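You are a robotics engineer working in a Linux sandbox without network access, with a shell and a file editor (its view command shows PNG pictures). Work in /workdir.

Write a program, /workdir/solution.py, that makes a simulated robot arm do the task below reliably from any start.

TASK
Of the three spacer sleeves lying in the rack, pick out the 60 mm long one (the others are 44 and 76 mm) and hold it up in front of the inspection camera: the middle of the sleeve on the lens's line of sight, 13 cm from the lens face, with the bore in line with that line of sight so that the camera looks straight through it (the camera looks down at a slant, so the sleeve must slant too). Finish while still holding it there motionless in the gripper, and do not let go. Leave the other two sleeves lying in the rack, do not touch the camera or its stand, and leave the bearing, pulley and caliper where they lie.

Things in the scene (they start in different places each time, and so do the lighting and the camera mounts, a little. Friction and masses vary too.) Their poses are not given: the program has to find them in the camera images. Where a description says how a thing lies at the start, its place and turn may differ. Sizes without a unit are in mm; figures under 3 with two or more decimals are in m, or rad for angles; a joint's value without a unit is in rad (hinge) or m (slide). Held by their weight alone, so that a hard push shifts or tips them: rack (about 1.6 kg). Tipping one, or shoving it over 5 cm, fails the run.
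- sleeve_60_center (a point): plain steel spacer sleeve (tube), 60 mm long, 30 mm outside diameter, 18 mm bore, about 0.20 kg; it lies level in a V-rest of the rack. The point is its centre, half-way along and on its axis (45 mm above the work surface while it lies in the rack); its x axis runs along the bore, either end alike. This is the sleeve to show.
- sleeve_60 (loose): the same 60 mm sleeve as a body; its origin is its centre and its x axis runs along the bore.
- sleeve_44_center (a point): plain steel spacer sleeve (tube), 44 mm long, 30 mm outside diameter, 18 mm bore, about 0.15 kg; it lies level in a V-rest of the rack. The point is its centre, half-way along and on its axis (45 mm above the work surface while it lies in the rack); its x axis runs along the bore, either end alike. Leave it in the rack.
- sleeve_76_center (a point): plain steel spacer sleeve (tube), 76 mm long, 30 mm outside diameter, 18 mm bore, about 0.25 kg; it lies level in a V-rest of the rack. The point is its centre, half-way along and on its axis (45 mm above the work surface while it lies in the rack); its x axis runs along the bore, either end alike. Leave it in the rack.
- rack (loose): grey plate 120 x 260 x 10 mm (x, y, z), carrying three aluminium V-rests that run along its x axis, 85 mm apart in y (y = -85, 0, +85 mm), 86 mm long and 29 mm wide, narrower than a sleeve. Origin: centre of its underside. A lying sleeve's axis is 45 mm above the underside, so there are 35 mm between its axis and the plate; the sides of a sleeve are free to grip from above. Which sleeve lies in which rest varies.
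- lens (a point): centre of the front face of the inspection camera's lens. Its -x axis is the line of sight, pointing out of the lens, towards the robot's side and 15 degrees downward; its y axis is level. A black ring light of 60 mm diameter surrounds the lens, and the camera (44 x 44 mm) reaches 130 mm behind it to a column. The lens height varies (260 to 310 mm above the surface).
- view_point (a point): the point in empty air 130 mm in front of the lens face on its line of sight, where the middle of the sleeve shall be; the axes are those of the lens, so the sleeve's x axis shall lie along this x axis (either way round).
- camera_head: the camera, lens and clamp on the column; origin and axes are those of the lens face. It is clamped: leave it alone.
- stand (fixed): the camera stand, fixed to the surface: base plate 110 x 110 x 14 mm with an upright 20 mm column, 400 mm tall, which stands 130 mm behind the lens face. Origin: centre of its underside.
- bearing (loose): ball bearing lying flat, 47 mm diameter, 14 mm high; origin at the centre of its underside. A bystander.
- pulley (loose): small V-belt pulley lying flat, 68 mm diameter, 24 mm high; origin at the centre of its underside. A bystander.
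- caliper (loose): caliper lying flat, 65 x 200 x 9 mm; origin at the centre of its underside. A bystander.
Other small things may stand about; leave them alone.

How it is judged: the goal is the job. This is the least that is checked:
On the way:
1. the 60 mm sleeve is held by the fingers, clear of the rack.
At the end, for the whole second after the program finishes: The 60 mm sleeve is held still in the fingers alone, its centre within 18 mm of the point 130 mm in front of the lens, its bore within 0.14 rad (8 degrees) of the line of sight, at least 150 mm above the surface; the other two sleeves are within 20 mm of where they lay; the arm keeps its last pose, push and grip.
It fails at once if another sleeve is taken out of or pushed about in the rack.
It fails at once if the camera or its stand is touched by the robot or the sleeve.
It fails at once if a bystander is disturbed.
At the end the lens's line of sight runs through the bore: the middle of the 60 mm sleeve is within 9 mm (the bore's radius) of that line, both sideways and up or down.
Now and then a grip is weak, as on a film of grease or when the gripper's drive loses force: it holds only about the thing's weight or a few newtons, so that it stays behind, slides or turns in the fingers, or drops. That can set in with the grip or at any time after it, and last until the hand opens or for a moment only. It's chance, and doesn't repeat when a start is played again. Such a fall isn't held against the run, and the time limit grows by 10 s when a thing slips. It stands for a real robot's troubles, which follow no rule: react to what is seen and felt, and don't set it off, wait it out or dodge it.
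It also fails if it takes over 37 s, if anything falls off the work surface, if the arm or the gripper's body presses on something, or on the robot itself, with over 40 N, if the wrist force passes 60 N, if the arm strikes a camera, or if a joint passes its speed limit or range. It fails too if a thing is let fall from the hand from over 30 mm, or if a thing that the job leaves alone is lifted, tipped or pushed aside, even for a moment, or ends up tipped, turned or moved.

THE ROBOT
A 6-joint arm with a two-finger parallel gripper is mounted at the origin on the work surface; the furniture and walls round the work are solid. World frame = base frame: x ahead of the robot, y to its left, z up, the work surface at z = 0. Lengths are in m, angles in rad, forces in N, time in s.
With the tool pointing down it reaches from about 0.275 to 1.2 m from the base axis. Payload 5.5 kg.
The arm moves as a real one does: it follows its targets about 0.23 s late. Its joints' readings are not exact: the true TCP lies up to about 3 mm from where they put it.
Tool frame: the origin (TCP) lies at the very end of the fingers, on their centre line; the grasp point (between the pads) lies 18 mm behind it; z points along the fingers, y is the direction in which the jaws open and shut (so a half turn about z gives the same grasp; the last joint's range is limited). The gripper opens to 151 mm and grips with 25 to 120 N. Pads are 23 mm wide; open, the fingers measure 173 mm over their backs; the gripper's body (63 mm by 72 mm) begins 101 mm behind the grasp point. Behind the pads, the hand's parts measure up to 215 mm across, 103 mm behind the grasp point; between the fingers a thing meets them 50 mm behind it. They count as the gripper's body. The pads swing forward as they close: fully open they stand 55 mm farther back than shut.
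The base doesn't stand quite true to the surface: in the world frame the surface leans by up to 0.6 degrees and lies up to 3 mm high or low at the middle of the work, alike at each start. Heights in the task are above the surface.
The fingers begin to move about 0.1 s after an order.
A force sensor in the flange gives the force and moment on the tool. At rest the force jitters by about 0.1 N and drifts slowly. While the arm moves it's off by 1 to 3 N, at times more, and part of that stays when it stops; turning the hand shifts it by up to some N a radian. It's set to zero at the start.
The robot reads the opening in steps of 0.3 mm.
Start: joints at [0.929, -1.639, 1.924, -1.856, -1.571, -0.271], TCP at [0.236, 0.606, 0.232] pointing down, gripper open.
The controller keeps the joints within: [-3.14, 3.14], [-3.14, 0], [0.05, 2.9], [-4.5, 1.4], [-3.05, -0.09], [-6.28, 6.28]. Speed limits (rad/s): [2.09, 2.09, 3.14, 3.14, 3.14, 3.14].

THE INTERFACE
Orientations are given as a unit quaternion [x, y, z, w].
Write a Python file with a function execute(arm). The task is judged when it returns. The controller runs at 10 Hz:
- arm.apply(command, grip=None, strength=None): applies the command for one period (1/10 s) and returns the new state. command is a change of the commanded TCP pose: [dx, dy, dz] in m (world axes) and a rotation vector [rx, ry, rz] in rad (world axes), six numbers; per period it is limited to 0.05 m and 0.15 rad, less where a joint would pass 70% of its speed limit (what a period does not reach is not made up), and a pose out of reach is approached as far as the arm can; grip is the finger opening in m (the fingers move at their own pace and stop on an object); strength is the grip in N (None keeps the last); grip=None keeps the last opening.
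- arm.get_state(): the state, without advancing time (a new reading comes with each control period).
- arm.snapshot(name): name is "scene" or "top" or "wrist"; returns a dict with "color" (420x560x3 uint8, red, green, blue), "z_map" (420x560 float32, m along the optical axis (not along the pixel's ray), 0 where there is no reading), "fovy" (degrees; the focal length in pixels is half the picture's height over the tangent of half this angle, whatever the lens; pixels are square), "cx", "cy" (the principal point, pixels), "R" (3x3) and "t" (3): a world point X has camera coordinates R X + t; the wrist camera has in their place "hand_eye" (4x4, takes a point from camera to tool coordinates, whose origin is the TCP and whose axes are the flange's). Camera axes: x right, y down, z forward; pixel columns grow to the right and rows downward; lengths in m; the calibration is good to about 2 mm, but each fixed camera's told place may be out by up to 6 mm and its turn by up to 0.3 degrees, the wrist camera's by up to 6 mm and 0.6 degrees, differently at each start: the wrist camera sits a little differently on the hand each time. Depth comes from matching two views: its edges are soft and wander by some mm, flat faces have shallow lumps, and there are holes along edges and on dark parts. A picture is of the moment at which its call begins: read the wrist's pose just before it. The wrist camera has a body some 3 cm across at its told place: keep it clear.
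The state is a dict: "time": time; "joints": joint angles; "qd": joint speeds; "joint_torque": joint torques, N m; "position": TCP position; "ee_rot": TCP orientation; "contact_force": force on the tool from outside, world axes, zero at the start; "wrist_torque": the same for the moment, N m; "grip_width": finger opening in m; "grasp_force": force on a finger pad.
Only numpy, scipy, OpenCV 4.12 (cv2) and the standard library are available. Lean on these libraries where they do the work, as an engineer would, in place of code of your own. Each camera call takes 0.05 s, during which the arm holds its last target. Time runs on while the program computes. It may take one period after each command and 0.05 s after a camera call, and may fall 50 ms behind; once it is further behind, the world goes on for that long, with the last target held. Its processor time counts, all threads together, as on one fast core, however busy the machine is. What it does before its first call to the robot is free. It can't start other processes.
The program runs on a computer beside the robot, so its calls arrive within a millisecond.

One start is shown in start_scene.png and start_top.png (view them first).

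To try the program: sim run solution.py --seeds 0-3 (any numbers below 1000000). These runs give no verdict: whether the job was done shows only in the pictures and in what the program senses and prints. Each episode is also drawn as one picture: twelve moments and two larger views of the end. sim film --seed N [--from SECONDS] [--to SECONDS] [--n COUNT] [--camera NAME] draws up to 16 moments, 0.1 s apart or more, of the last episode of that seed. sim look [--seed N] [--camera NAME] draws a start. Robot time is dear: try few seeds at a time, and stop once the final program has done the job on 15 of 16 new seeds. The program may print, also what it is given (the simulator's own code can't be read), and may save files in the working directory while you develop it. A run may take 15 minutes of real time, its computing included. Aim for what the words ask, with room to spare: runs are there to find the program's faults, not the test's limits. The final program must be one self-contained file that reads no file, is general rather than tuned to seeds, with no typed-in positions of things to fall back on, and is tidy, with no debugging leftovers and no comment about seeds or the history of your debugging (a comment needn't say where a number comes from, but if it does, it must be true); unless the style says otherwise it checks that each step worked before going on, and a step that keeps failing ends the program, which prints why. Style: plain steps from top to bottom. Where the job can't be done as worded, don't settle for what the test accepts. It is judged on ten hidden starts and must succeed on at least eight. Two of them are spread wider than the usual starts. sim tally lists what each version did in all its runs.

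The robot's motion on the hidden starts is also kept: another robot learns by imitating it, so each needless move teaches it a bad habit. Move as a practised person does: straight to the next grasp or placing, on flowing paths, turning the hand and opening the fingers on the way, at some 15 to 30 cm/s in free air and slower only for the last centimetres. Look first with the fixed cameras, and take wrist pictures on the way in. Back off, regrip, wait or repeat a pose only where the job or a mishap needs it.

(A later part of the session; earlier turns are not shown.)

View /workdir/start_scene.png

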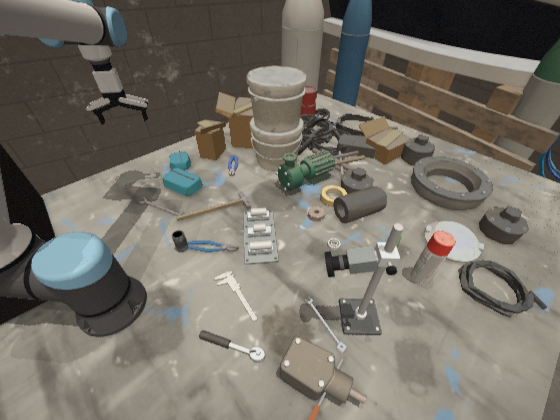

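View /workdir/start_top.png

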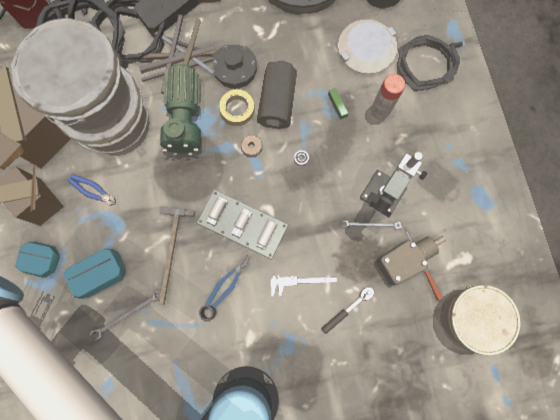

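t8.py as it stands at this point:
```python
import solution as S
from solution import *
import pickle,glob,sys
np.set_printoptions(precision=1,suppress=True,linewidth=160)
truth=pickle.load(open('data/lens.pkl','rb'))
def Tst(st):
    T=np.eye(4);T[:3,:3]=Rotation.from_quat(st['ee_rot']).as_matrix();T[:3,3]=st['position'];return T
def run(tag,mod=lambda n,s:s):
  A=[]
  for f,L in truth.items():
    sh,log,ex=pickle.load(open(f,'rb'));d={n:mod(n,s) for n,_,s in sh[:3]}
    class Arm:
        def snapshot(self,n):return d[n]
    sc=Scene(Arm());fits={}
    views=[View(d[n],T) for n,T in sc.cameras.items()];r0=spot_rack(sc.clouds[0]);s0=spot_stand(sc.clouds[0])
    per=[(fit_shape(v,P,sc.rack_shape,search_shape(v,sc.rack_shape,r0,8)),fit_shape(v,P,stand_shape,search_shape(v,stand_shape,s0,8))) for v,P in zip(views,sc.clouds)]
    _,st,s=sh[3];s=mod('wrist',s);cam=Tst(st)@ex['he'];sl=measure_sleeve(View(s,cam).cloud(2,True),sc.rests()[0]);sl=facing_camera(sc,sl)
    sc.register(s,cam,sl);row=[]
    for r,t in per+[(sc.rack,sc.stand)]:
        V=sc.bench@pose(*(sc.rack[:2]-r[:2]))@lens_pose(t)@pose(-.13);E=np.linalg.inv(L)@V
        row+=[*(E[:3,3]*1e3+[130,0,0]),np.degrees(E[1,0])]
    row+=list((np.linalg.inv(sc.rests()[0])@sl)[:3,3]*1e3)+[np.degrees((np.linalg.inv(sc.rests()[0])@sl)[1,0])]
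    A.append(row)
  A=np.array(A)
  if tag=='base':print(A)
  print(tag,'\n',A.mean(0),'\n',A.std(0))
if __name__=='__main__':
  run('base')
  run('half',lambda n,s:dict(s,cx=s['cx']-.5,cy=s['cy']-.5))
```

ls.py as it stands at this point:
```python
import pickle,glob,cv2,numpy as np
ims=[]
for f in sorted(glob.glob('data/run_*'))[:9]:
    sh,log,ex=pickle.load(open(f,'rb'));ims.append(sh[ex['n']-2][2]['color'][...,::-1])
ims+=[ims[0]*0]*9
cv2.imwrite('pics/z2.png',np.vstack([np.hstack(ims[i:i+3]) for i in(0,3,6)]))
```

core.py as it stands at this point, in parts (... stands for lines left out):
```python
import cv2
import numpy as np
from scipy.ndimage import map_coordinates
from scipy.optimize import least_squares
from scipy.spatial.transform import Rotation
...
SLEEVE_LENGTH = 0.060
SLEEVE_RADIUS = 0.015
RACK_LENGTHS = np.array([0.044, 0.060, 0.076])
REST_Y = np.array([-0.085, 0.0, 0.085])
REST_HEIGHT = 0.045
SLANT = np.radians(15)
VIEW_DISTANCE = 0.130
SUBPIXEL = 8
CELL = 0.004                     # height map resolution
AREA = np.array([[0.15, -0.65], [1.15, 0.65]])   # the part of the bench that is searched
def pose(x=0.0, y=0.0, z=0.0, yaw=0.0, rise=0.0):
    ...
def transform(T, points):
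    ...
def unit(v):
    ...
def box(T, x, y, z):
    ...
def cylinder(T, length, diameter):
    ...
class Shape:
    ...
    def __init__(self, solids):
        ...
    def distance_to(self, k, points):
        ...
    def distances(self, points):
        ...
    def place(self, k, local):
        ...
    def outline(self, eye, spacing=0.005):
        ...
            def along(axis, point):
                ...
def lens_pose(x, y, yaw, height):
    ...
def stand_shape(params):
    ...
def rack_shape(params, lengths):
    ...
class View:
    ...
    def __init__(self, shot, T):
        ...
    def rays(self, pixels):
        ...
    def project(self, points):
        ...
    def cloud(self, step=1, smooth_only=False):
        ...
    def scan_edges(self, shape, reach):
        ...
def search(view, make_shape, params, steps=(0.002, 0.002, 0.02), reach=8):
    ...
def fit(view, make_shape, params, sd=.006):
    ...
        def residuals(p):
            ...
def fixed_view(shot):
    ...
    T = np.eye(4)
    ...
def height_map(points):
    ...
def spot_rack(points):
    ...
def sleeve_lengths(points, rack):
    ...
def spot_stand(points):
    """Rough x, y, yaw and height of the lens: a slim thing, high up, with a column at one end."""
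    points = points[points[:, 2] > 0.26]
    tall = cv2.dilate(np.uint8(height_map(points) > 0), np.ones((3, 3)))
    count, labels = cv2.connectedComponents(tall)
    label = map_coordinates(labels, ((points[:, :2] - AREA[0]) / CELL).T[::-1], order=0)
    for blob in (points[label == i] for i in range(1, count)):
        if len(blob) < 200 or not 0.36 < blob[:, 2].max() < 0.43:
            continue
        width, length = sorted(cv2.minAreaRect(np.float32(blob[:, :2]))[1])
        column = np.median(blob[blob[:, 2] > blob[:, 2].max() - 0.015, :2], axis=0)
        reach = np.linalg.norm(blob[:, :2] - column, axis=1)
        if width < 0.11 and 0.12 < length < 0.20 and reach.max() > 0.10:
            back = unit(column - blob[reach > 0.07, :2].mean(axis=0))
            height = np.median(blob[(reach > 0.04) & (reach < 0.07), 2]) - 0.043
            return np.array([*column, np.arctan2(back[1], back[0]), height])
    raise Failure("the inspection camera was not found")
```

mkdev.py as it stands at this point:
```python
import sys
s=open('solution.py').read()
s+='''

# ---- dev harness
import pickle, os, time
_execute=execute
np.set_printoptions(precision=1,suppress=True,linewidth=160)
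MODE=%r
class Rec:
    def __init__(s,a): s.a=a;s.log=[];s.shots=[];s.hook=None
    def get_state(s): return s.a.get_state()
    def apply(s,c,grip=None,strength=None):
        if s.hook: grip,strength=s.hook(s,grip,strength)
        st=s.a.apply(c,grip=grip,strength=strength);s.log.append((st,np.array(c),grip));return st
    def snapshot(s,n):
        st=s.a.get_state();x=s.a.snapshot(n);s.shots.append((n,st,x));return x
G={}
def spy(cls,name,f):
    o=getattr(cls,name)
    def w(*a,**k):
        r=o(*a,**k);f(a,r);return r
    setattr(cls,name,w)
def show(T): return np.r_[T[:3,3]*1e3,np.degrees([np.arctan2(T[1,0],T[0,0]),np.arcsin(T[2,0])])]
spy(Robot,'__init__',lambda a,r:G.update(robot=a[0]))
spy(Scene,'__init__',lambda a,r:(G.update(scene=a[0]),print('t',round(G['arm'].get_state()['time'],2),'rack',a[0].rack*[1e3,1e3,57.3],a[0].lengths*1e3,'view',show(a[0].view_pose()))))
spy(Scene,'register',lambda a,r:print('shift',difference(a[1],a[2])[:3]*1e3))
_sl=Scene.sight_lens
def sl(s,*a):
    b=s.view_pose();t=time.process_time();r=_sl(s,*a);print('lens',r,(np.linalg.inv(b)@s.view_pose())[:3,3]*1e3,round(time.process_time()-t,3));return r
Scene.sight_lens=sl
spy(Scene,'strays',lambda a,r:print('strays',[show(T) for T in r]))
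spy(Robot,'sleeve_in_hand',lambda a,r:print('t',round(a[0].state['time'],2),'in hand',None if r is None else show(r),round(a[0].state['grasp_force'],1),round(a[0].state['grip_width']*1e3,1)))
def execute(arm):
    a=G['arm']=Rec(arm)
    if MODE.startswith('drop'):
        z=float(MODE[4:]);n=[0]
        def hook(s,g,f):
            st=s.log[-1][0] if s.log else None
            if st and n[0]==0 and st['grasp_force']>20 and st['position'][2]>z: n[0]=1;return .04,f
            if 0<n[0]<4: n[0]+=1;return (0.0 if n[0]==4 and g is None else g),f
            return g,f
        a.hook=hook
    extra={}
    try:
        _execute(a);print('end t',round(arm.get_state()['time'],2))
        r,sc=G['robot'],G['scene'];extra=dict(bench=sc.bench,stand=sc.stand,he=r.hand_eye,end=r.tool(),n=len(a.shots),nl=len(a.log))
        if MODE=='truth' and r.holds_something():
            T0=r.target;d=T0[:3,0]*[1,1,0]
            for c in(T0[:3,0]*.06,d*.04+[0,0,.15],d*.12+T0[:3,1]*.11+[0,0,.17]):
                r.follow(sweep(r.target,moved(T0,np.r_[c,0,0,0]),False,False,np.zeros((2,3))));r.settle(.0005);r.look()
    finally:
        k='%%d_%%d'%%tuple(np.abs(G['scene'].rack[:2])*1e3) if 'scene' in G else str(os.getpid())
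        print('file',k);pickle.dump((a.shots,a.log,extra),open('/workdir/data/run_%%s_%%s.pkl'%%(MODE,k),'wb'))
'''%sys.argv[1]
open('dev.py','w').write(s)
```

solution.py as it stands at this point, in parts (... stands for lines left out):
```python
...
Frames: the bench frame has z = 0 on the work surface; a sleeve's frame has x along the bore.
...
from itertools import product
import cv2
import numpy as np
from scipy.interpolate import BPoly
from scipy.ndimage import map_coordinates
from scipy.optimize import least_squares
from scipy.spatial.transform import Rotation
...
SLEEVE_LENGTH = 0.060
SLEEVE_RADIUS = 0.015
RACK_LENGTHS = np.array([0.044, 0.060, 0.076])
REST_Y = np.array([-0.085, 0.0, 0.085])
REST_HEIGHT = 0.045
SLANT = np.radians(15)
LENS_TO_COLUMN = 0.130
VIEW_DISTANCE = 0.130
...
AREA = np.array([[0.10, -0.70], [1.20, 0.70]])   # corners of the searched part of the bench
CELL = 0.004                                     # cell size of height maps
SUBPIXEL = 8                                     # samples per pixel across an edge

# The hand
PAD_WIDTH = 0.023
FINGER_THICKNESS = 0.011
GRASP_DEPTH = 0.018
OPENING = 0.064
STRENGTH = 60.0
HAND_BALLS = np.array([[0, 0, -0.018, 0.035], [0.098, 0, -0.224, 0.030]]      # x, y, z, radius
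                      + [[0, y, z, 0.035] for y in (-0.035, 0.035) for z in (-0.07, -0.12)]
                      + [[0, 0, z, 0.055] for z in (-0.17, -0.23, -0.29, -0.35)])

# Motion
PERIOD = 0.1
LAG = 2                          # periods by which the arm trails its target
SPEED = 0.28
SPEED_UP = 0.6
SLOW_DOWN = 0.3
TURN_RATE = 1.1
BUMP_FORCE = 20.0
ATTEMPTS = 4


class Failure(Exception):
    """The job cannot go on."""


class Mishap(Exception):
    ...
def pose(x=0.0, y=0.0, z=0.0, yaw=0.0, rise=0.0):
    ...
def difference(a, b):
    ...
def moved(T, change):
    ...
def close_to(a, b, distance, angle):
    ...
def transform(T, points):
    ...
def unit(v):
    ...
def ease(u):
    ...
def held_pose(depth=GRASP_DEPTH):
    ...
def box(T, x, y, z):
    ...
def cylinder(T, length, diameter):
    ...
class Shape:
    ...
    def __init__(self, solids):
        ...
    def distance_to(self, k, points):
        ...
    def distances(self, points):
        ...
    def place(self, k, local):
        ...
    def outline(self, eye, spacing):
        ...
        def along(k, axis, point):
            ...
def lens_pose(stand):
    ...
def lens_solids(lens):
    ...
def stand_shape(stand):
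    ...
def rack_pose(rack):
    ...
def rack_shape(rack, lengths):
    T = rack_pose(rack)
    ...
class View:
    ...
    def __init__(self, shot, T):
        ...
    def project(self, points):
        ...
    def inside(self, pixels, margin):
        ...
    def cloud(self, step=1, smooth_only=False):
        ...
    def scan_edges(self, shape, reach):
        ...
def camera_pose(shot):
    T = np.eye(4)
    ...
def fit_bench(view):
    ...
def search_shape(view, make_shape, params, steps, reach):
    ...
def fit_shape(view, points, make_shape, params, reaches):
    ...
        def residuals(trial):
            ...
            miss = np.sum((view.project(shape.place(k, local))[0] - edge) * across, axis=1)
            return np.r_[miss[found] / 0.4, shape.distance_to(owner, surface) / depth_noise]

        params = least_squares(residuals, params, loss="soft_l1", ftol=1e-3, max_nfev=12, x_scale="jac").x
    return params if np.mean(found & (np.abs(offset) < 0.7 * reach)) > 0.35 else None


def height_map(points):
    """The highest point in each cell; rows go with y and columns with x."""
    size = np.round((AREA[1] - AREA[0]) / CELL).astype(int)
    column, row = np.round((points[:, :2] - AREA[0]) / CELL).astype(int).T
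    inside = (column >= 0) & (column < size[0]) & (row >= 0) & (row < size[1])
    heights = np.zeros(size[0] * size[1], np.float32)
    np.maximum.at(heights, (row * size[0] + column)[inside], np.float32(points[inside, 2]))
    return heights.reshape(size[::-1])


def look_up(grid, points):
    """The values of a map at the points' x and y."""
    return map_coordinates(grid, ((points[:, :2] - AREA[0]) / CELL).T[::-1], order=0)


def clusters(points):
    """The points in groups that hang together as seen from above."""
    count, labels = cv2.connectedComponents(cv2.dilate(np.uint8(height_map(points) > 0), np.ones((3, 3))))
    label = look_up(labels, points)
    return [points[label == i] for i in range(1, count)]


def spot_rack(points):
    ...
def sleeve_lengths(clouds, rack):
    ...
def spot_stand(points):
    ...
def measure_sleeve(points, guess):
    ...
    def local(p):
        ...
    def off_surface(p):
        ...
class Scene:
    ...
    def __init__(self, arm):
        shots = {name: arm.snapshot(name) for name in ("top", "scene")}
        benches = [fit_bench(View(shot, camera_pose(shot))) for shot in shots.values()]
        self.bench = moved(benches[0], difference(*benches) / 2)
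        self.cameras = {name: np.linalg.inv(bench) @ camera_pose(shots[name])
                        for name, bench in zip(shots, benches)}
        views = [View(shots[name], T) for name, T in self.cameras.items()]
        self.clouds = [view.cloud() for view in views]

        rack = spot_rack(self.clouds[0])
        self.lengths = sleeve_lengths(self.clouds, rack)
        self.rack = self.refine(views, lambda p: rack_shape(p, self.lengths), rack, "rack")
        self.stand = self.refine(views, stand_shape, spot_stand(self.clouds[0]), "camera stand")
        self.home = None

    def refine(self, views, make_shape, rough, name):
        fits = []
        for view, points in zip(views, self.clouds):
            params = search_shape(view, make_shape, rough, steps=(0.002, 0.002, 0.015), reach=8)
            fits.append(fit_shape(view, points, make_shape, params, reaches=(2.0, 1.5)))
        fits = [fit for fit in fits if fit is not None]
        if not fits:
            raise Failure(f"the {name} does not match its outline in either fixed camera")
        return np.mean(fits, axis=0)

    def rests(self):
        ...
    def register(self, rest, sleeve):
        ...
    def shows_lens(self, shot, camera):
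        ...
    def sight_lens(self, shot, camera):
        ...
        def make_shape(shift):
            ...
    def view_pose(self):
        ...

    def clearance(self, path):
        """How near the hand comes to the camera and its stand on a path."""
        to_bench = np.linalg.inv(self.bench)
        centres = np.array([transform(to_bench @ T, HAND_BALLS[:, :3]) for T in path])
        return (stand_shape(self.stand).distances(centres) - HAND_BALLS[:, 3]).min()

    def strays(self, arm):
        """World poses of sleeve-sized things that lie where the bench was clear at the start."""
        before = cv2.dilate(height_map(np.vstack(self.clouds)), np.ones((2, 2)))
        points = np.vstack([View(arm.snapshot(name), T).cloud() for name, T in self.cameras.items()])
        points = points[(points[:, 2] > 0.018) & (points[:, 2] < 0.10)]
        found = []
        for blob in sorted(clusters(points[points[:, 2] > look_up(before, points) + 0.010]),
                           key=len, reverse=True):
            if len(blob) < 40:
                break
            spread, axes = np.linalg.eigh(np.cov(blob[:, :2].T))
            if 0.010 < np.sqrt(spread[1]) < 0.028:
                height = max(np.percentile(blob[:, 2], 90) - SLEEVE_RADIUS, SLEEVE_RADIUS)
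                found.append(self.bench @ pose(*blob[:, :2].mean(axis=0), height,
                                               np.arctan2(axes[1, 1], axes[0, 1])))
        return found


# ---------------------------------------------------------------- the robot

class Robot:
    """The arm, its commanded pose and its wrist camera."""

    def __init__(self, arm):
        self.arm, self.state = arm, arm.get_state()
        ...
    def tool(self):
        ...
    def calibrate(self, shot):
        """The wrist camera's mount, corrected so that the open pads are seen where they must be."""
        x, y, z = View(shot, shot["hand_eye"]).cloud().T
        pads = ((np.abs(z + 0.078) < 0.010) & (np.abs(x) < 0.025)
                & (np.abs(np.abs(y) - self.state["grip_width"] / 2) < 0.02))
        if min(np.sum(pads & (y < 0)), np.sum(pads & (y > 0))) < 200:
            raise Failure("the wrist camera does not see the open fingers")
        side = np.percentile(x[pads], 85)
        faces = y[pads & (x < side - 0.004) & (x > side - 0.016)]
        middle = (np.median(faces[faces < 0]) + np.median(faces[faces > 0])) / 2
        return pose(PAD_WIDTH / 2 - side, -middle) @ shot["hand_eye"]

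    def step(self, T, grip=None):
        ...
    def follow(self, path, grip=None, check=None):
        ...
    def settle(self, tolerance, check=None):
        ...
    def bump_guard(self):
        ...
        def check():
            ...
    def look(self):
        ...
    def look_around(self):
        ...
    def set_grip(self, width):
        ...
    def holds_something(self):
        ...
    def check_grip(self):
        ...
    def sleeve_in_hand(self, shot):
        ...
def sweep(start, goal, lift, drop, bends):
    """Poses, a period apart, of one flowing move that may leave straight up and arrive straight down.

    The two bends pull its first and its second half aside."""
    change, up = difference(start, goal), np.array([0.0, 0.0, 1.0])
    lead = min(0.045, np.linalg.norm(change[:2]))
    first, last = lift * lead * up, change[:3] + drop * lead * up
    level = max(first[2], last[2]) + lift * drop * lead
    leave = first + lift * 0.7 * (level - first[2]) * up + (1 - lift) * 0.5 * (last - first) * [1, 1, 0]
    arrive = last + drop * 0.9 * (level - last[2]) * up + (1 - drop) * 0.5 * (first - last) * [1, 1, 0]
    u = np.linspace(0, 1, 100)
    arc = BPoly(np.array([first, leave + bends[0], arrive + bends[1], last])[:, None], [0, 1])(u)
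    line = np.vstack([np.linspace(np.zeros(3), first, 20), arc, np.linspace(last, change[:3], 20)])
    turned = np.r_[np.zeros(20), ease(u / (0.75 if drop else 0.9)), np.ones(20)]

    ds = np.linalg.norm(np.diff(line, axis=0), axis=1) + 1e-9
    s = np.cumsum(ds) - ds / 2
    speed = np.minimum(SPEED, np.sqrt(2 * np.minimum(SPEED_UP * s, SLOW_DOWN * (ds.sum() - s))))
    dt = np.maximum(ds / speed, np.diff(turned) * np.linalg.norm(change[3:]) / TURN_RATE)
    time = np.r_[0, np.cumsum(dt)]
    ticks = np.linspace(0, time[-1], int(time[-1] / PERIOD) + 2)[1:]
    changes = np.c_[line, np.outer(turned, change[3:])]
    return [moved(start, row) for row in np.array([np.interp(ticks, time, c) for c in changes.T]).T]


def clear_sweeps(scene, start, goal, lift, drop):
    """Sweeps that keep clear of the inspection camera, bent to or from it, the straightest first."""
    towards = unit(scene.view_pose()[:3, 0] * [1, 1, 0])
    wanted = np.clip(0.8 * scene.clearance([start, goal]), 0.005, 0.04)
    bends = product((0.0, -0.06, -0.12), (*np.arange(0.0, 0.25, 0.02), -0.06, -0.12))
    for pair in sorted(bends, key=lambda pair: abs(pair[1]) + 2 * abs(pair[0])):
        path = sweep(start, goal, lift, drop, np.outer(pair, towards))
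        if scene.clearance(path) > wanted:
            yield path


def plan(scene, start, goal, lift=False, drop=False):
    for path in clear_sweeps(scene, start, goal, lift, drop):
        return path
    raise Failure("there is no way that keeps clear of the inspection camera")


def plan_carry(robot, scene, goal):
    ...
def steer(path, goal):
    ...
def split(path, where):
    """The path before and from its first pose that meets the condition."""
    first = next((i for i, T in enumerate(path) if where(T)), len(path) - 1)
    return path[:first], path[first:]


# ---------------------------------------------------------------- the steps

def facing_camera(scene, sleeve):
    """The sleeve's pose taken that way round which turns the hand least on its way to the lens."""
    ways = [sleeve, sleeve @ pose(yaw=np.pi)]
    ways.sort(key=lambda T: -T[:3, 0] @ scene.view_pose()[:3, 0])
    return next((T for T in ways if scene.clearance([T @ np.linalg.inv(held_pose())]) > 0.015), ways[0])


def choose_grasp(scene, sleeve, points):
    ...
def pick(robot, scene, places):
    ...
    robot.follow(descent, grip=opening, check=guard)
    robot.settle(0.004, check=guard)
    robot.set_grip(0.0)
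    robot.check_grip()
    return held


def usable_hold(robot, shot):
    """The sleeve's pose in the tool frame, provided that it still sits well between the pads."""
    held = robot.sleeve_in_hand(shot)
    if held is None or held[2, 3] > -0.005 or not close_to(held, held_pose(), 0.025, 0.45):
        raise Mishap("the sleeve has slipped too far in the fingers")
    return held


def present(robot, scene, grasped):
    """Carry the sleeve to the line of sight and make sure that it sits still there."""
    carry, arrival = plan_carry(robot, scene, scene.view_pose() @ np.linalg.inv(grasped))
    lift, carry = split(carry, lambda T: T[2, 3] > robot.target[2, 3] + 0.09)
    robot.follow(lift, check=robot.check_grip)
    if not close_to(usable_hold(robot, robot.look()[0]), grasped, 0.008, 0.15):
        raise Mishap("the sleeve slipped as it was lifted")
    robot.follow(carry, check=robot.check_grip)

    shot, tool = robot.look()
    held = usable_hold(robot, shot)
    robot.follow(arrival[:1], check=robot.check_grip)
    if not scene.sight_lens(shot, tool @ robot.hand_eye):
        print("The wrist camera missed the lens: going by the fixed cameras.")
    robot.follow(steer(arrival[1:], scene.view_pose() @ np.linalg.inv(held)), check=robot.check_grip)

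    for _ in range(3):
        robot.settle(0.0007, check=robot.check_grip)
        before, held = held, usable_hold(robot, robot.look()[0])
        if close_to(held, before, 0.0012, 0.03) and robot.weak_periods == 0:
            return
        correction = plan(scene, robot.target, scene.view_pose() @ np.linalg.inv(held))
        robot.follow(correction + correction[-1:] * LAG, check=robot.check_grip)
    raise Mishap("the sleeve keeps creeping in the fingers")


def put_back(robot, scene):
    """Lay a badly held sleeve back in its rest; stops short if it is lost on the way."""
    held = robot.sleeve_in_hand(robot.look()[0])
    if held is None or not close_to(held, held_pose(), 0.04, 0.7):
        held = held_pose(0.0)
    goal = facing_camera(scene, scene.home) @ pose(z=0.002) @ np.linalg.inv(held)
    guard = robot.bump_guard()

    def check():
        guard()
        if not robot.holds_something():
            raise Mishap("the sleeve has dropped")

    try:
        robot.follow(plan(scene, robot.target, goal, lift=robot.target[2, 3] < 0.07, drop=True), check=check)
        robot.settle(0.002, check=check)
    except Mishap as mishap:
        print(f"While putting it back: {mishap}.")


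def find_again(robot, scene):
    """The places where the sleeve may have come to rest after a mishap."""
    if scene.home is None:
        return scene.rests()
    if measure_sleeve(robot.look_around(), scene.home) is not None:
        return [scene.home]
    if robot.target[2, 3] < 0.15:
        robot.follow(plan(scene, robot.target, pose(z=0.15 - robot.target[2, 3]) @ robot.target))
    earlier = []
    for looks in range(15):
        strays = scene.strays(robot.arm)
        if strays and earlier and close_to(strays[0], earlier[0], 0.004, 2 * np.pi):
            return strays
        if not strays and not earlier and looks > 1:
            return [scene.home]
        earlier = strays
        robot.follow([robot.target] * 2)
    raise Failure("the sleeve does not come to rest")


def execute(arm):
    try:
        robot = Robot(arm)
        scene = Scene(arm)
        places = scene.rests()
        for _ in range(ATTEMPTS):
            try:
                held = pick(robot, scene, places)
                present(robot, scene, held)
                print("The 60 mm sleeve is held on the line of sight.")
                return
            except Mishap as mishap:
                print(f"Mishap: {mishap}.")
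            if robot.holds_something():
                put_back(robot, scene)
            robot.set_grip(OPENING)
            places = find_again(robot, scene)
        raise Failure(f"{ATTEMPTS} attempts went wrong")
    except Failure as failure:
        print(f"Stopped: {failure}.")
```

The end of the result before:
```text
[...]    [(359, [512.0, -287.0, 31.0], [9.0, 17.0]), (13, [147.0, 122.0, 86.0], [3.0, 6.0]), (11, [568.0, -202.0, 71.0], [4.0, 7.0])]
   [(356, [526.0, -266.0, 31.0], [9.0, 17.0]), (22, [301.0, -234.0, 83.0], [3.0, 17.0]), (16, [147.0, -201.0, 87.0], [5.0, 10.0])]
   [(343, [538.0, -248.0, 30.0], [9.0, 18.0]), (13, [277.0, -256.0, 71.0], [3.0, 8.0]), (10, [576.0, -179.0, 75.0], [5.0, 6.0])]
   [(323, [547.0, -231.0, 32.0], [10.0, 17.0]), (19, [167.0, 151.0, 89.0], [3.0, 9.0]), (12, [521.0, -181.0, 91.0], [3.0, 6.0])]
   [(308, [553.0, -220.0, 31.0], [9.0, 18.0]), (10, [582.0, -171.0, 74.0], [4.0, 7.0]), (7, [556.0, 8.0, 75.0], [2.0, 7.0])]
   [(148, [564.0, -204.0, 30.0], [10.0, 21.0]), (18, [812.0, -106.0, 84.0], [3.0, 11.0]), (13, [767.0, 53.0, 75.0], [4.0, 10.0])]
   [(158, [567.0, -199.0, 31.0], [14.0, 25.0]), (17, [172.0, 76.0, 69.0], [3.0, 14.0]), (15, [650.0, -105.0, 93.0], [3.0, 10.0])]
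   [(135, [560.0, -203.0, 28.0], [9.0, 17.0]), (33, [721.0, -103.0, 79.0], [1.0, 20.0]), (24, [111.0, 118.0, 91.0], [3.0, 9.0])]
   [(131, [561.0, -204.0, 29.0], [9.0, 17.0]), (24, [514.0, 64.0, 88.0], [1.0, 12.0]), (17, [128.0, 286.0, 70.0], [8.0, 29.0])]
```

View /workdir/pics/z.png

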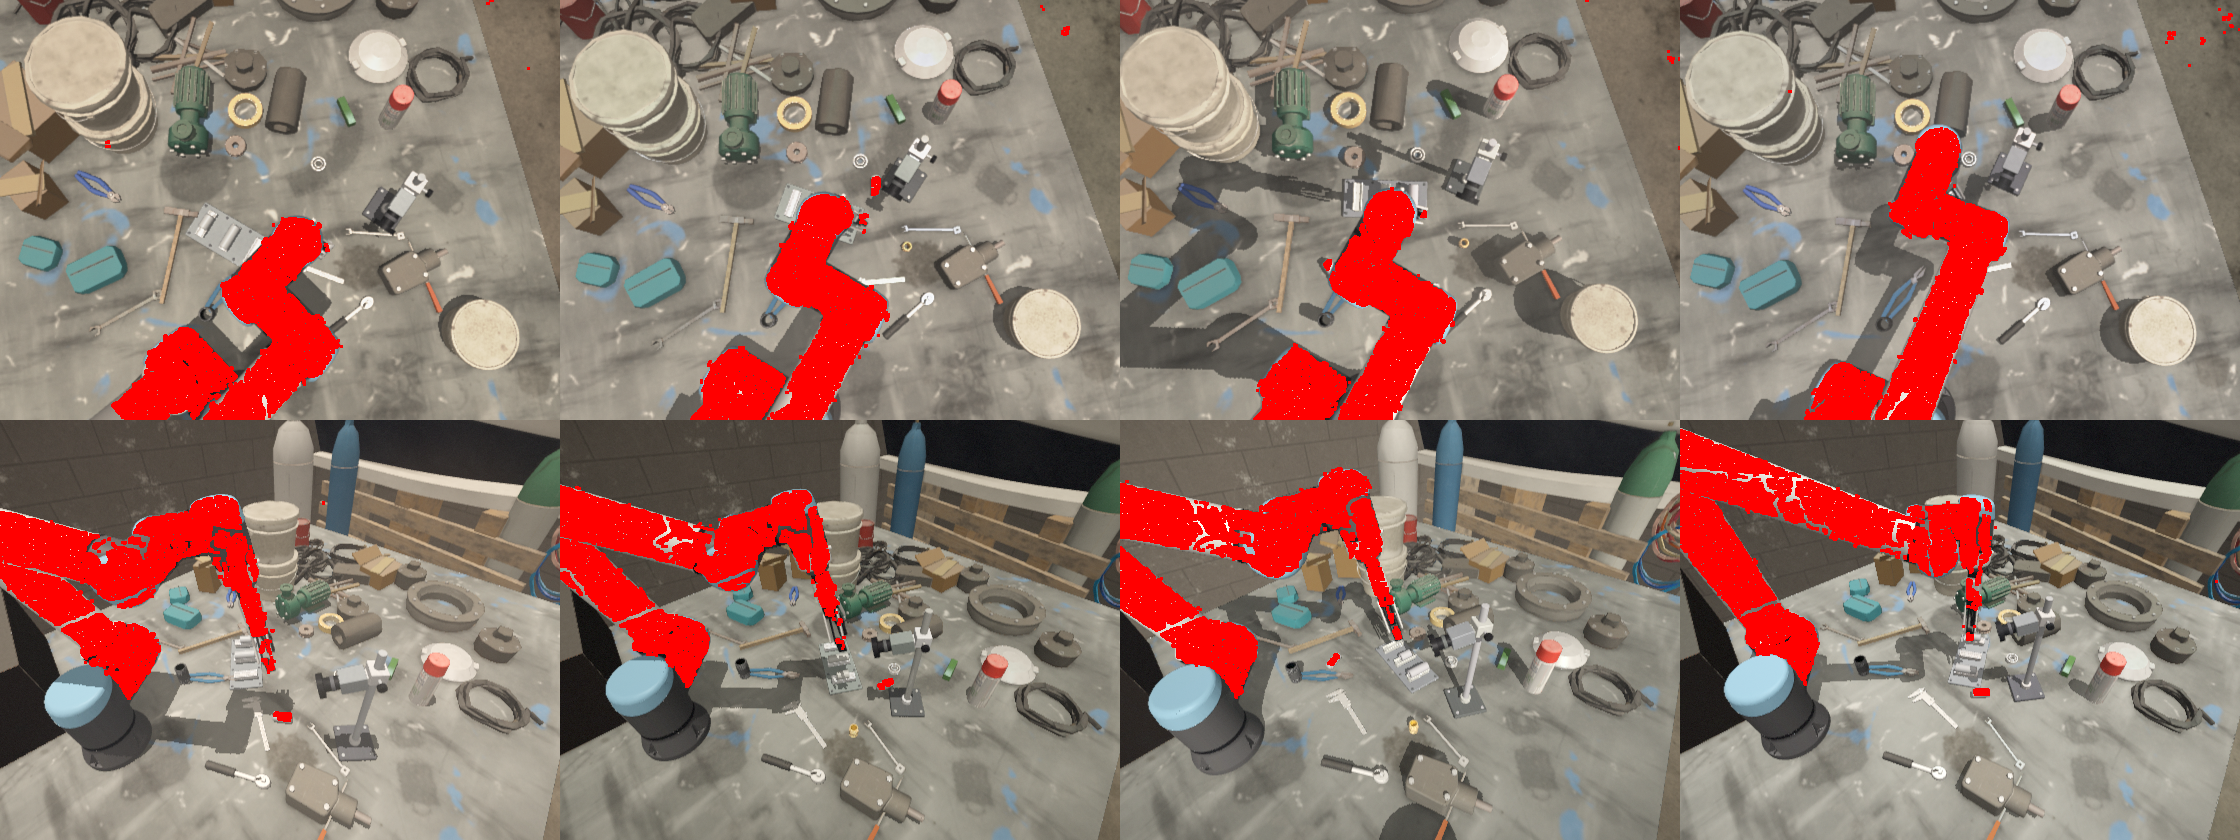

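```bash
cd /workdir; cat > t12.py <<'E'
from t8 import *
A=[]
for f in sorted(glob.glob('data/run_*')+glob.glob('old/run_*')):
    sh,log,ex=pickle.load(open(f,'rb'));s=sh[0][2];x,y,z=View(s,ex['he']).cloud().T
    m=(abs(x)<.005)&(abs(y)>.03)&(abs(y)<.07)&(z<-.09)&(z>-.14)
    k=np.polyfit(abs(y[m]),z[m],1)[0];v=z[m]-.3*(abs(y[m])-.05)
    sc=[n for n in sh[:3]]
    d={n:s for n,_,s in sh[:3]}
    b=np.mean([(fit_bench(View(d[n],camera_pose(d[n])))@[.55,0,0,1])[2] for n in('top','scene')])
    w=(ex['bench']@[.55,0,0,1])[2]
    A.append([m.sum(),k*100,np.median(v)*1e3,np.subtract(*np.percentile(v,[75,25]))*1e3,b*1e3,w*1e3,(w-np.median(v))*1e3])
A=np.array(A);print(A,A.mean(0),A.std(0))
E
python3 t12.py
```

```text
[[ 258.    34.9 -113.5    7.7   -1.2    2.5  116. ]
 [ 273.    11.4 -109.1    8.    -3.9   -2.   107.1]
 [ 290.    11.9 -110.8    7.2    4.5    0.9  111.7]
 [ 284.     8.4 -110.3    7.1    6.5    0.2  110.5]
 [ 307.    20.8 -110.     8.1   -0.7    1.4  111.4]
 [ 295.    20.  -111.6   11.6   -3.9    1.4  113. ]
 [ 270.    16.6 -111.1    7.4   -0.6    0.5  111.6]
 [ 271.    20.1 -110.4    6.2   -4.6   -0.5  110. ]
 [ 251.    42.2 -112.1    6.7   -3.8    0.3  112.5]
 [ 246.     9.1 -110.2    8.3   -2.4   -0.9  109.3]
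 [ 253.     7.3 -106.9    6.5   -0.9   -5.5  101.4]
 [ 274.     0.9 -106.8    7.     0.3   -4.1  102.8]
 [ 256.    19.8 -104.6    6.7   -3.2  -10.2   94.4]
 [ 243.     3.9 -107.6    6.1   -4.3   -3.3  104.3]
 [ 276.    25.4 -110.9    7.4   -2.3   -1.7  109.1]
 [ 273.    32.9 -113.4    7.9    2.5    1.1  114.5]
 [ 255.    20.2 -112.8    6.2    0.9    0.8  113.6]
 [ 362.    20.1 -111.4    7.8    2.1    4.1  115.4]
 [ 349.    17.5 -111.1   13.1    3.1    2.   113.2]
 [ 248.    25.9 -107.4    7.    -1.8   -1.3  106.1]] [ 276.7   18.5 -110.1    7.7   -0.7   -0.7  109.4] [31.2 10.2  2.3  1.7  3.1  3.1  5.3]
```

```bash
cd /workdir; cat > t12.py <<'E'
from t8 import *
A=[];W=[]
for f in sorted(glob.glob('data/run_*')+glob.glob('old/run_*')):
    sh,log,ex=pickle.load(open(f,'rb'));s=sh[0][2];x,y,z=View(s,ex['he']).cloud().T
    m=(abs(x-.0128)<.002)&(abs(y)>.03)&(abs(y)<.065)&(z<-.09)&(z>-.14);v=z[m]-.34*(abs(y[m])-.05)
    p=(abs(x-.0115)<.002)&(abs(y)>.07)&(z>-.09)
    g=(x>.018)&(abs(y)>.05)&(abs(y)<.065)
    A.append([*np.percentile(v,[10,50,90]),np.percentile(z[p],90),np.median(z[g]),np.percentile(z[g],90)]);W.append((ex['bench']@[.55,0,0,1])[2])
A=np.array(A)*1e3;W=np.array(W)*1e3;print(A.mean(0),A.std(0),(A+W[:,None]).std(0),(A-A[:,1:2]).std(0),W.mean(),m.sum())
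E
python3 t12.py
```

```text
[-118.2 -115.2 -110.7  230.7 -132.9  229.9] [2.5 2.5 2.5 2.6 2.5 2.6] [1.2 1.2 1.2 1.1 1.2 1.1] [0.1 0.  0.1 1.  0.5 0.8] -0.7100211508424129 4468
```

```bash
cd /workdir; python3 - <<'E'
s=open('solution.py').read()
def R(a,b):
    global s
    assert s.count(a)==1,a
    s=s.replace(a,b)
def B(a,b,new):
    global s
    i=s.index(a);j=s.index(b,i);s=s[:i]+new+s[j:]
B("HAND_BALLS =","# Motion",'''LINK_X, LINK_Z, LINK_SLOPE = 0.0128, -0.1322, 0.34   # open hand: an inner link's side, z = LINK_Z + slope * |y|
HAND_BALLS = np.array([[0, 0, -0.018, 0.035], [0.098, 0, -0.224, 0.030]]      # x, y, z, radius
                      + [[0, y, z, 0.035] for y in (-0.035, 0.035) for z in (-0.07, -0.12)]
                      + [[0, 0, z, 0.050] for z in (-0.15, -0.19, -0.23, -0.27, -0.31, -0.35)]
                      + [[0, 0, -0.40, 0.065]])
WRIST = np.array([0.0, 0.0, -0.40])                  # where the last two joint axes cross

''')
R('''        return pose(PAD_WIDTH / 2 - side, -middle) @ shot["hand_eye"]''','''        x, y = x + PAD_WIDTH / 2 - side, np.abs(y - middle)
        links = (np.abs(x - LINK_X) < 0.002) & (y > 0.03) & (y < 0.065) & (z > -0.14) & (z < -0.09)
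        sink = np.median(z[links] - LINK_Z - LINK_SLOPE * y[links])
        return pose(PAD_WIDTH / 2 - side, -middle, -sink) @ shot["hand_eye"]''')
R("so that the open pads are seen where they must be","so that the open fingers are seen where they must be")
R('''        self.clouds = [view.cloud() for view in views]

        rack = spot_rack(self.clouds[0])
        self.lengths = sleeve_lengths(self.clouds, rack)
        self.rack = self.refine(views, lambda p: rack_shape(p, self.lengths), rack, "rack")
        self.stand = self.refine(views, stand_shape, spot_stand(self.clouds[0]), "camera stand")
        self.home = None
''','''        clouds = [view.cloud() for view in views]
        self.first_shots = shots

        rack = spot_rack(clouds[0])
        self.lengths = sleeve_lengths(clouds, rack)
        self.rack = refine(views, clouds, lambda p: rack_shape(p, self.lengths), rack, "rack")
        self.stand = refine(views, clouds, stand_shape, spot_stand(clouds[0]), "camera stand")
        self.home = None      # the 60 mm sleeve's pose in its rest, once the wrist camera has seen it
''')
B("    def refine(self","    def rests","")
R("def height_map(points):",'''def refine(views, clouds, make_shape, rough, name):
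    """The mean of a thing's fits in the fixed cameras' views."""
    fits = []
    for view, points in zip(views, clouds):
        params = search_shape(view, make_shape, rough, steps=(0.002, 0.002, 0.015), reach=8)
        fits.append(fit_shape(view, points, make_shape, params, reaches=(2.0, 1.5)))
    fits = [fit for fit in fits if fit is not None]
    if not fits:
        raise Failure(f"the {name} does not match its outline in either fixed camera")
    return np.mean(fits, axis=0)


def height_map(points):''')
B("def look_up","def clusters","")
R("label = look_up(labels, points)","label = map_coordinates(labels, ((points[:, :2] - AREA[0]) / CELL).T[::-1], order=0)")
B("    def strays","# ---------------------------------------------------------------- the robot",'''    def stray_sleeve(self, arm):
        """The rough world pose of a sleeve that lies where there was none at the start, or None."""
        clouds = []
        for name, T in self.cameras.items():
            shot, old = arm.snapshot(name), self.first_shots[name]["z_map"]
            nearest = cv2.erode(cv2.medianBlur(np.where(old > 0, old, np.float32(9)), 3), np.ones((3, 3)))
            new = (old > 0) & (shot["z_map"] > 0) & (cv2.medianBlur(shot["z_map"], 3) < nearest - 0.008)
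            new = cv2.morphologyEx(np.uint8(new), cv2.MORPH_OPEN, np.ones((3, 3)))
            clouds.append(View({**shot, "z_map": shot["z_map"] * new}, T).cloud())
        points = np.vstack(clouds)
        blob = max(clusters(points[(points[:, 2] > 0.012) & (points[:, 2] < 0.08)]), key=len, default=[])
        if len(blob) < 45:
            return None
        axis = np.linalg.eigh(np.cov(blob[:, :2].T))[1][:, 1]
        height = max(np.percentile(blob[:, 2], 90) - SLEEVE_RADIUS, SLEEVE_RADIUS)
        return self.bench @ pose(*blob[:, :2].mean(axis=0), height, np.arctan2(axis[1], axis[0]))


''')
R('''    """Poses, a period apart, of one flowing move that may leave straight up and arrive straight down.

    The two bends pull its first and its second half aside."""
    change, up = difference(start, goal), np.array([0.0, 0.0, 1.0])
    lead = min(0.045, np.linalg.norm(change[:2]))
    first, last = lift * lead * up, change[:3] + drop * lead * up
    level = max(first[2], last[2]) + lift * drop * lead
    leave = first + lift * 0.7 * (level - first[2]) * up + (1 - lift) * 0.5 * (last - first) * [1, 1, 0]
    arrive = last + drop * 0.9 * (level - last[2]) * up + (1 - drop) * 0.5 * (first - last) * [1, 1, 0]
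''','''    """Poses, a period apart, of one flowing move.

    With `lift` it leaves, and with `drop` it arrives, along the fingers; otherwise level.
    The two bends pull its first and its second half aside."""
    change = difference(start, goal)
    lead = min(0.045, np.linalg.norm(change[:2]))
    first, last = -start[:3, 2] * lift * lead, change[:3] - goal[:3, 2] * drop * lead
    level, across = max(first[2], last[2]) + lift * drop * lead, (last - first) * [1, 1, 0]
    leave = first - start[:3, 2] * 0.7 * (level - first[2]) if lift else first + across / 2
    arrive = last - goal[:3, 2] * 0.9 * (level - last[2]) if drop else last - across / 2
''')
B("def clear_sweeps","def plan(",'''def clear_sweeps(scene, start, goal, lift, drop):
    """Sweeps that keep clear of the inspection camera, bent to, from or round it, straightest first."""
    towards, aside = unit(scene.view_pose()[:3, :2].T * [1, 1, 0])
    wanted = np.clip(0.7 * scene.clearance([start, goal]), 0.008, 0.04)
    bends = product((0.0, -0.07, -0.18), (*np.arange(0.0, 0.25, 0.02), -0.06, -0.15), (0.0, 0.12, -0.12))
    for early, late, side in sorted(bends, key=lambda bend: np.abs(bend) @ [2, 1, 3]):
        path = sweep(start, goal, lift, drop, np.outer([early, late], towards) + side * aside)
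        if scene.clearance(path) > wanted:
            yield path


''')
B("def facing_camera","def execute",'''def either_way(scene, sleeve):
    """The sleeve's pose both ways round, first that which turns the hand least on its way to the lens."""
    return sorted([sleeve, sleeve @ pose(yaw=np.pi)], key=lambda T: -T[:3, 0] @ scene.view_pose()[:3, 0])


def hand_at(scene, sleeve, held):
    """The tool pose that has the sleeve at `held` in the hand, turned away from the camera if need be."""
    tools = [T @ np.linalg.inv(held) for T in either_way(scene, sleeve)]
    return next((T for T in tools if scene.clearance([T]) > 0.015), tools[0])


def grasp_fallen(scene, sleeve, points):
    """The most upright grasp that clears the bench, the camera and the points beside a fallen sleeve."""
    to_bench = np.linalg.inv(scene.bench)
    x, y, z = transform(np.linalg.inv(sleeve), points).T
    points = points[(np.hypot(y, z) > SLEEVE_RADIUS + 0.004) & (np.hypot(x, y) < 0.08)
                    & (transform(to_bench, points)[:, 2] > 0.005)]
    tilts = product((0.0, 0.18, -0.18, 0.35, -0.35, 0.5, -0.5), (0.0, 0.1, -0.1, 0.2, -0.2))
    for (pitch, roll), way in product(sorted(tilts, key=np.linalg.norm), either_way(scene, sleeve)):
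        room = (to_bench @ sleeve)[2, 3] - 0.003 - abs(np.sin(pitch)) * PAD_WIDTH / 2 - abs(roll) * 0.02
        depth = min(room, GRASP_DEPTH)
        for along, opening in product((0.0, 0.010, -0.010), (OPENING, 0.050, 0.040)):
            held = held_pose(depth) @ pose(rise=pitch) @ pose(along)
            tool = moved(way, np.r_[0, 0, 0, roll * way[:3, 0]]) @ np.linalg.inv(held)
            if (depth < 0.0055 or np.linalg.norm(transform(tool, WRIST)[:2]) < 0.25
                    or scene.clearance([tool, tool @ pose(z=-0.05), tool @ pose(z=-0.10)]) < 0.015):
                break
            x, y, z = transform(np.linalg.inv(tool), points).T
            hit = (np.abs(x) < PAD_WIDTH / 2 + 0.002) & (np.abs(y) < opening / 2 + FINGER_THICKNESS) & (z < 0)
            if hit.sum() < 8:
                return tool, held, opening
    raise Failure("the hand has no room where the sleeve has fallen")


def choose_grasp(scene, sleeve, points):
    """The tool pose, the sleeve's pose in the hand and the opening with which to grasp it."""
    if scene.home is None:
        return hand_at(scene, sleeve, held_pose()), held_pose(), OPENING
    if close_to(sleeve, scene.home, 0.02, 0.1):
        square = pose(*difference(scene.home, sleeve)[:3]) @ scene.home
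        return hand_at(scene, square, held_pose()), held_pose(), OPENING
    return grasp_fallen(scene, sleeve, points)


def pick(robot, scene, places):
    """Grasp the sleeve, which lies at one of the places; returns its pose in the tool frame."""
    goal, _, _ = choose_grasp(scene, places[0], np.empty((0, 3)))
    way_in, descent = split(plan(scene, robot.target, goal, drop=True),
                            lambda T: close_to(T, goal, 0.12, 0.3))
    robot.follow(way_in, grip=OPENING)

    points = robot.look_around()
    for turn, place in product((0.0, 0.35, -0.35), places):
        sleeve = measure_sleeve(points, place @ pose(yaw=turn))
        if sleeve is not None:
            break
    else:
        raise Mishap("the 60 mm sleeve is not where it was expected")
    if scene.home is None:
        scene.register(place, sleeve)

    grasp, held, opening = choose_grasp(scene, sleeve, points)
    if way_in and close_to(goal, grasp, 0.025, 0.15):
        descent = steer(descent, grasp)
    else:
        descent = plan(scene, robot.target, grasp, drop=True)
    guard = robot.bump_guard()
    robot.follow(descent, grip=opening, check=guard)
    robot.settle(0.004, check=guard)
    robot.set_grip(0.0)
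    robot.check_grip()
    return held


def checked_hold(held):
    """The sleeve's pose in the tool frame, provided that it sits well enough to be shown like that."""
    if held is None or held[2, 3] > -0.005 or not close_to(held, held_pose(), 0.025, 0.25):
        raise Mishap("the sleeve sits badly in the fingers")
    return held


'''+s[s.index("def present"):s.index("def find_again")].replace("usable_hold(robot, robot.look()[0])","checked_hold(robot.sleeve_in_hand(robot.look()[0]))").replace("usable_hold(robot, shot)","checked_hold(robot.sleeve_in_hand(shot))")
.replace("    carry, arrival = plan_carry(robot, scene, scene.view_pose() @ np.linalg.inv(grasped))","    goal = scene.view_pose() @ np.linalg.inv(checked_hold(grasped))\n    carry, arrival = plan_carry(robot, scene, goal)")
.replace("facing_camera(scene, scene.home) @ pose(z=0.002) @ np.linalg.inv(held)","hand_at(scene, scene.home @ pose(z=0.002), held)")
+'''def find_again(robot, scene):
    """The places where the sleeve may lie after a mishap; waits for it to stop rolling."""
    if scene.home is None:
        return scene.rests()
    if measure_sleeve(robot.look_around(), scene.home) is not None:
        return [scene.home]
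    if robot.target[2, 3] < 0.13:
        robot.follow(plan(scene, robot.target, robot.target @ pose(z=robot.target[2, 3] - 0.13)))
        robot.settle(0.01)
    trail = []
    for _ in range(30):
        trail = trail[-2:] + [scene.stray_sleeve(robot.arm)]
        seen = [T for T in trail if T is not None]
        if len(trail) == 3 and not seen:
            return [scene.home]
        if len(seen) == 3 and close_to(seen[0], seen[2], 0.004, np.inf):
            return seen[2:]
        robot.follow([robot.target] * 2)
    raise Failure("the sleeve does not come to rest")


''')
R("ATTEMPTS = 4","ATTEMPTS = 5")
open('solution.py','w').write(s)
m=open('mkdev.py').read()
m=m.replace("spy(Scene,'strays',lambda a,r:print('strays',[show(T) for T in r]))","_fa=find_again\ndef find_again(*a):\n    r=_fa(*a);print('t',round(a[0].state['time'],2),'found',show(r[0]));return r\n_gf=grasp_fallen\ndef grasp_fallen(*a):\n    r=_gf(*a);print('fallen',show(a[1]),'tool',show(r[0]),r[0][:3,2]*57,'held',show(r[1]),r[2]);return r")
open('mkdev.py','w').write(m)
E
cat > t13.py <<'E'
from t8 import *
import time
f=glob.glob('data/run_drop0.16_572*')[0];sh,log,ex=pickle.load(open(f,'rb'));d={n:s for n,_,s in sh[:3]}
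class Arm:
    def snapshot(self,n):return d[n]
    def get_state(self):return sh[0][1]
r=Robot(Arm());sc=Scene(Arm());sc.home=sc.rests()[0];rng=np.random.default_rng(1);L=sc.bench@lens_pose(sc.stand);st=sc.view_pose()@np.linalg.inv(held_pose())
C={}
for i in range(150):
    a,b=rng.uniform(-.15,.12),rng.uniform(-.15,.15)
    if a>.055 and abs(b)<.075:continue
    p=(sc.bench@pose(*sc.stand[:2],0,sc.stand[2])@pose(a-.13,b,.015,rng.normal(0,.5)));t=time.process_time();k='grasp'
    try:
        g,h,o=grasp_fallen(sc,p,np.empty((0,3)));k='in';P=plan(sc,st,g,drop=True);k='out';r.target=g
        try: plan_carry(r,sc,sc.view_pose()@np.linalg.inv(checked_hold(h)));k='ok'
        except Mishap: plan(sc,g,hand_at(sc,sc.home,h),True,True);k='ok via rack'
    except Failure: print(k,round(a,3),round(b,3))
    C.setdefault(k,[]).append(time.process_time()-t)
print({k:(len(v),round(max(v),2)) for k,v in C.items()})
E
OMP_NUM_THREADS=1 python3 t13.py
```

```text
grasp 0.053 -0.066
grasp 0.063 -0.093
in -0.092 0.042
grasp 0.098 0.098
grasp 0.073 -0.101
in -0.115 -0.037
grasp 0.112 0.082
grasp 0.037 0.006
grasp 0.117 0.077
grasp 0.052 -0.017
grasp 0.032 0.021
grasp 0.05 0.045
grasp 0.073 0.094
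out -0.003 -0.022
grasp 0.105 0.094
in -0.076 -0.064
{'ok': (105, 0.14), 'grasp': (12, 0.04), 'ok via rack': (4, 0.27), 'in': (3, 0.25), 'out': (1, 0.32)}
```

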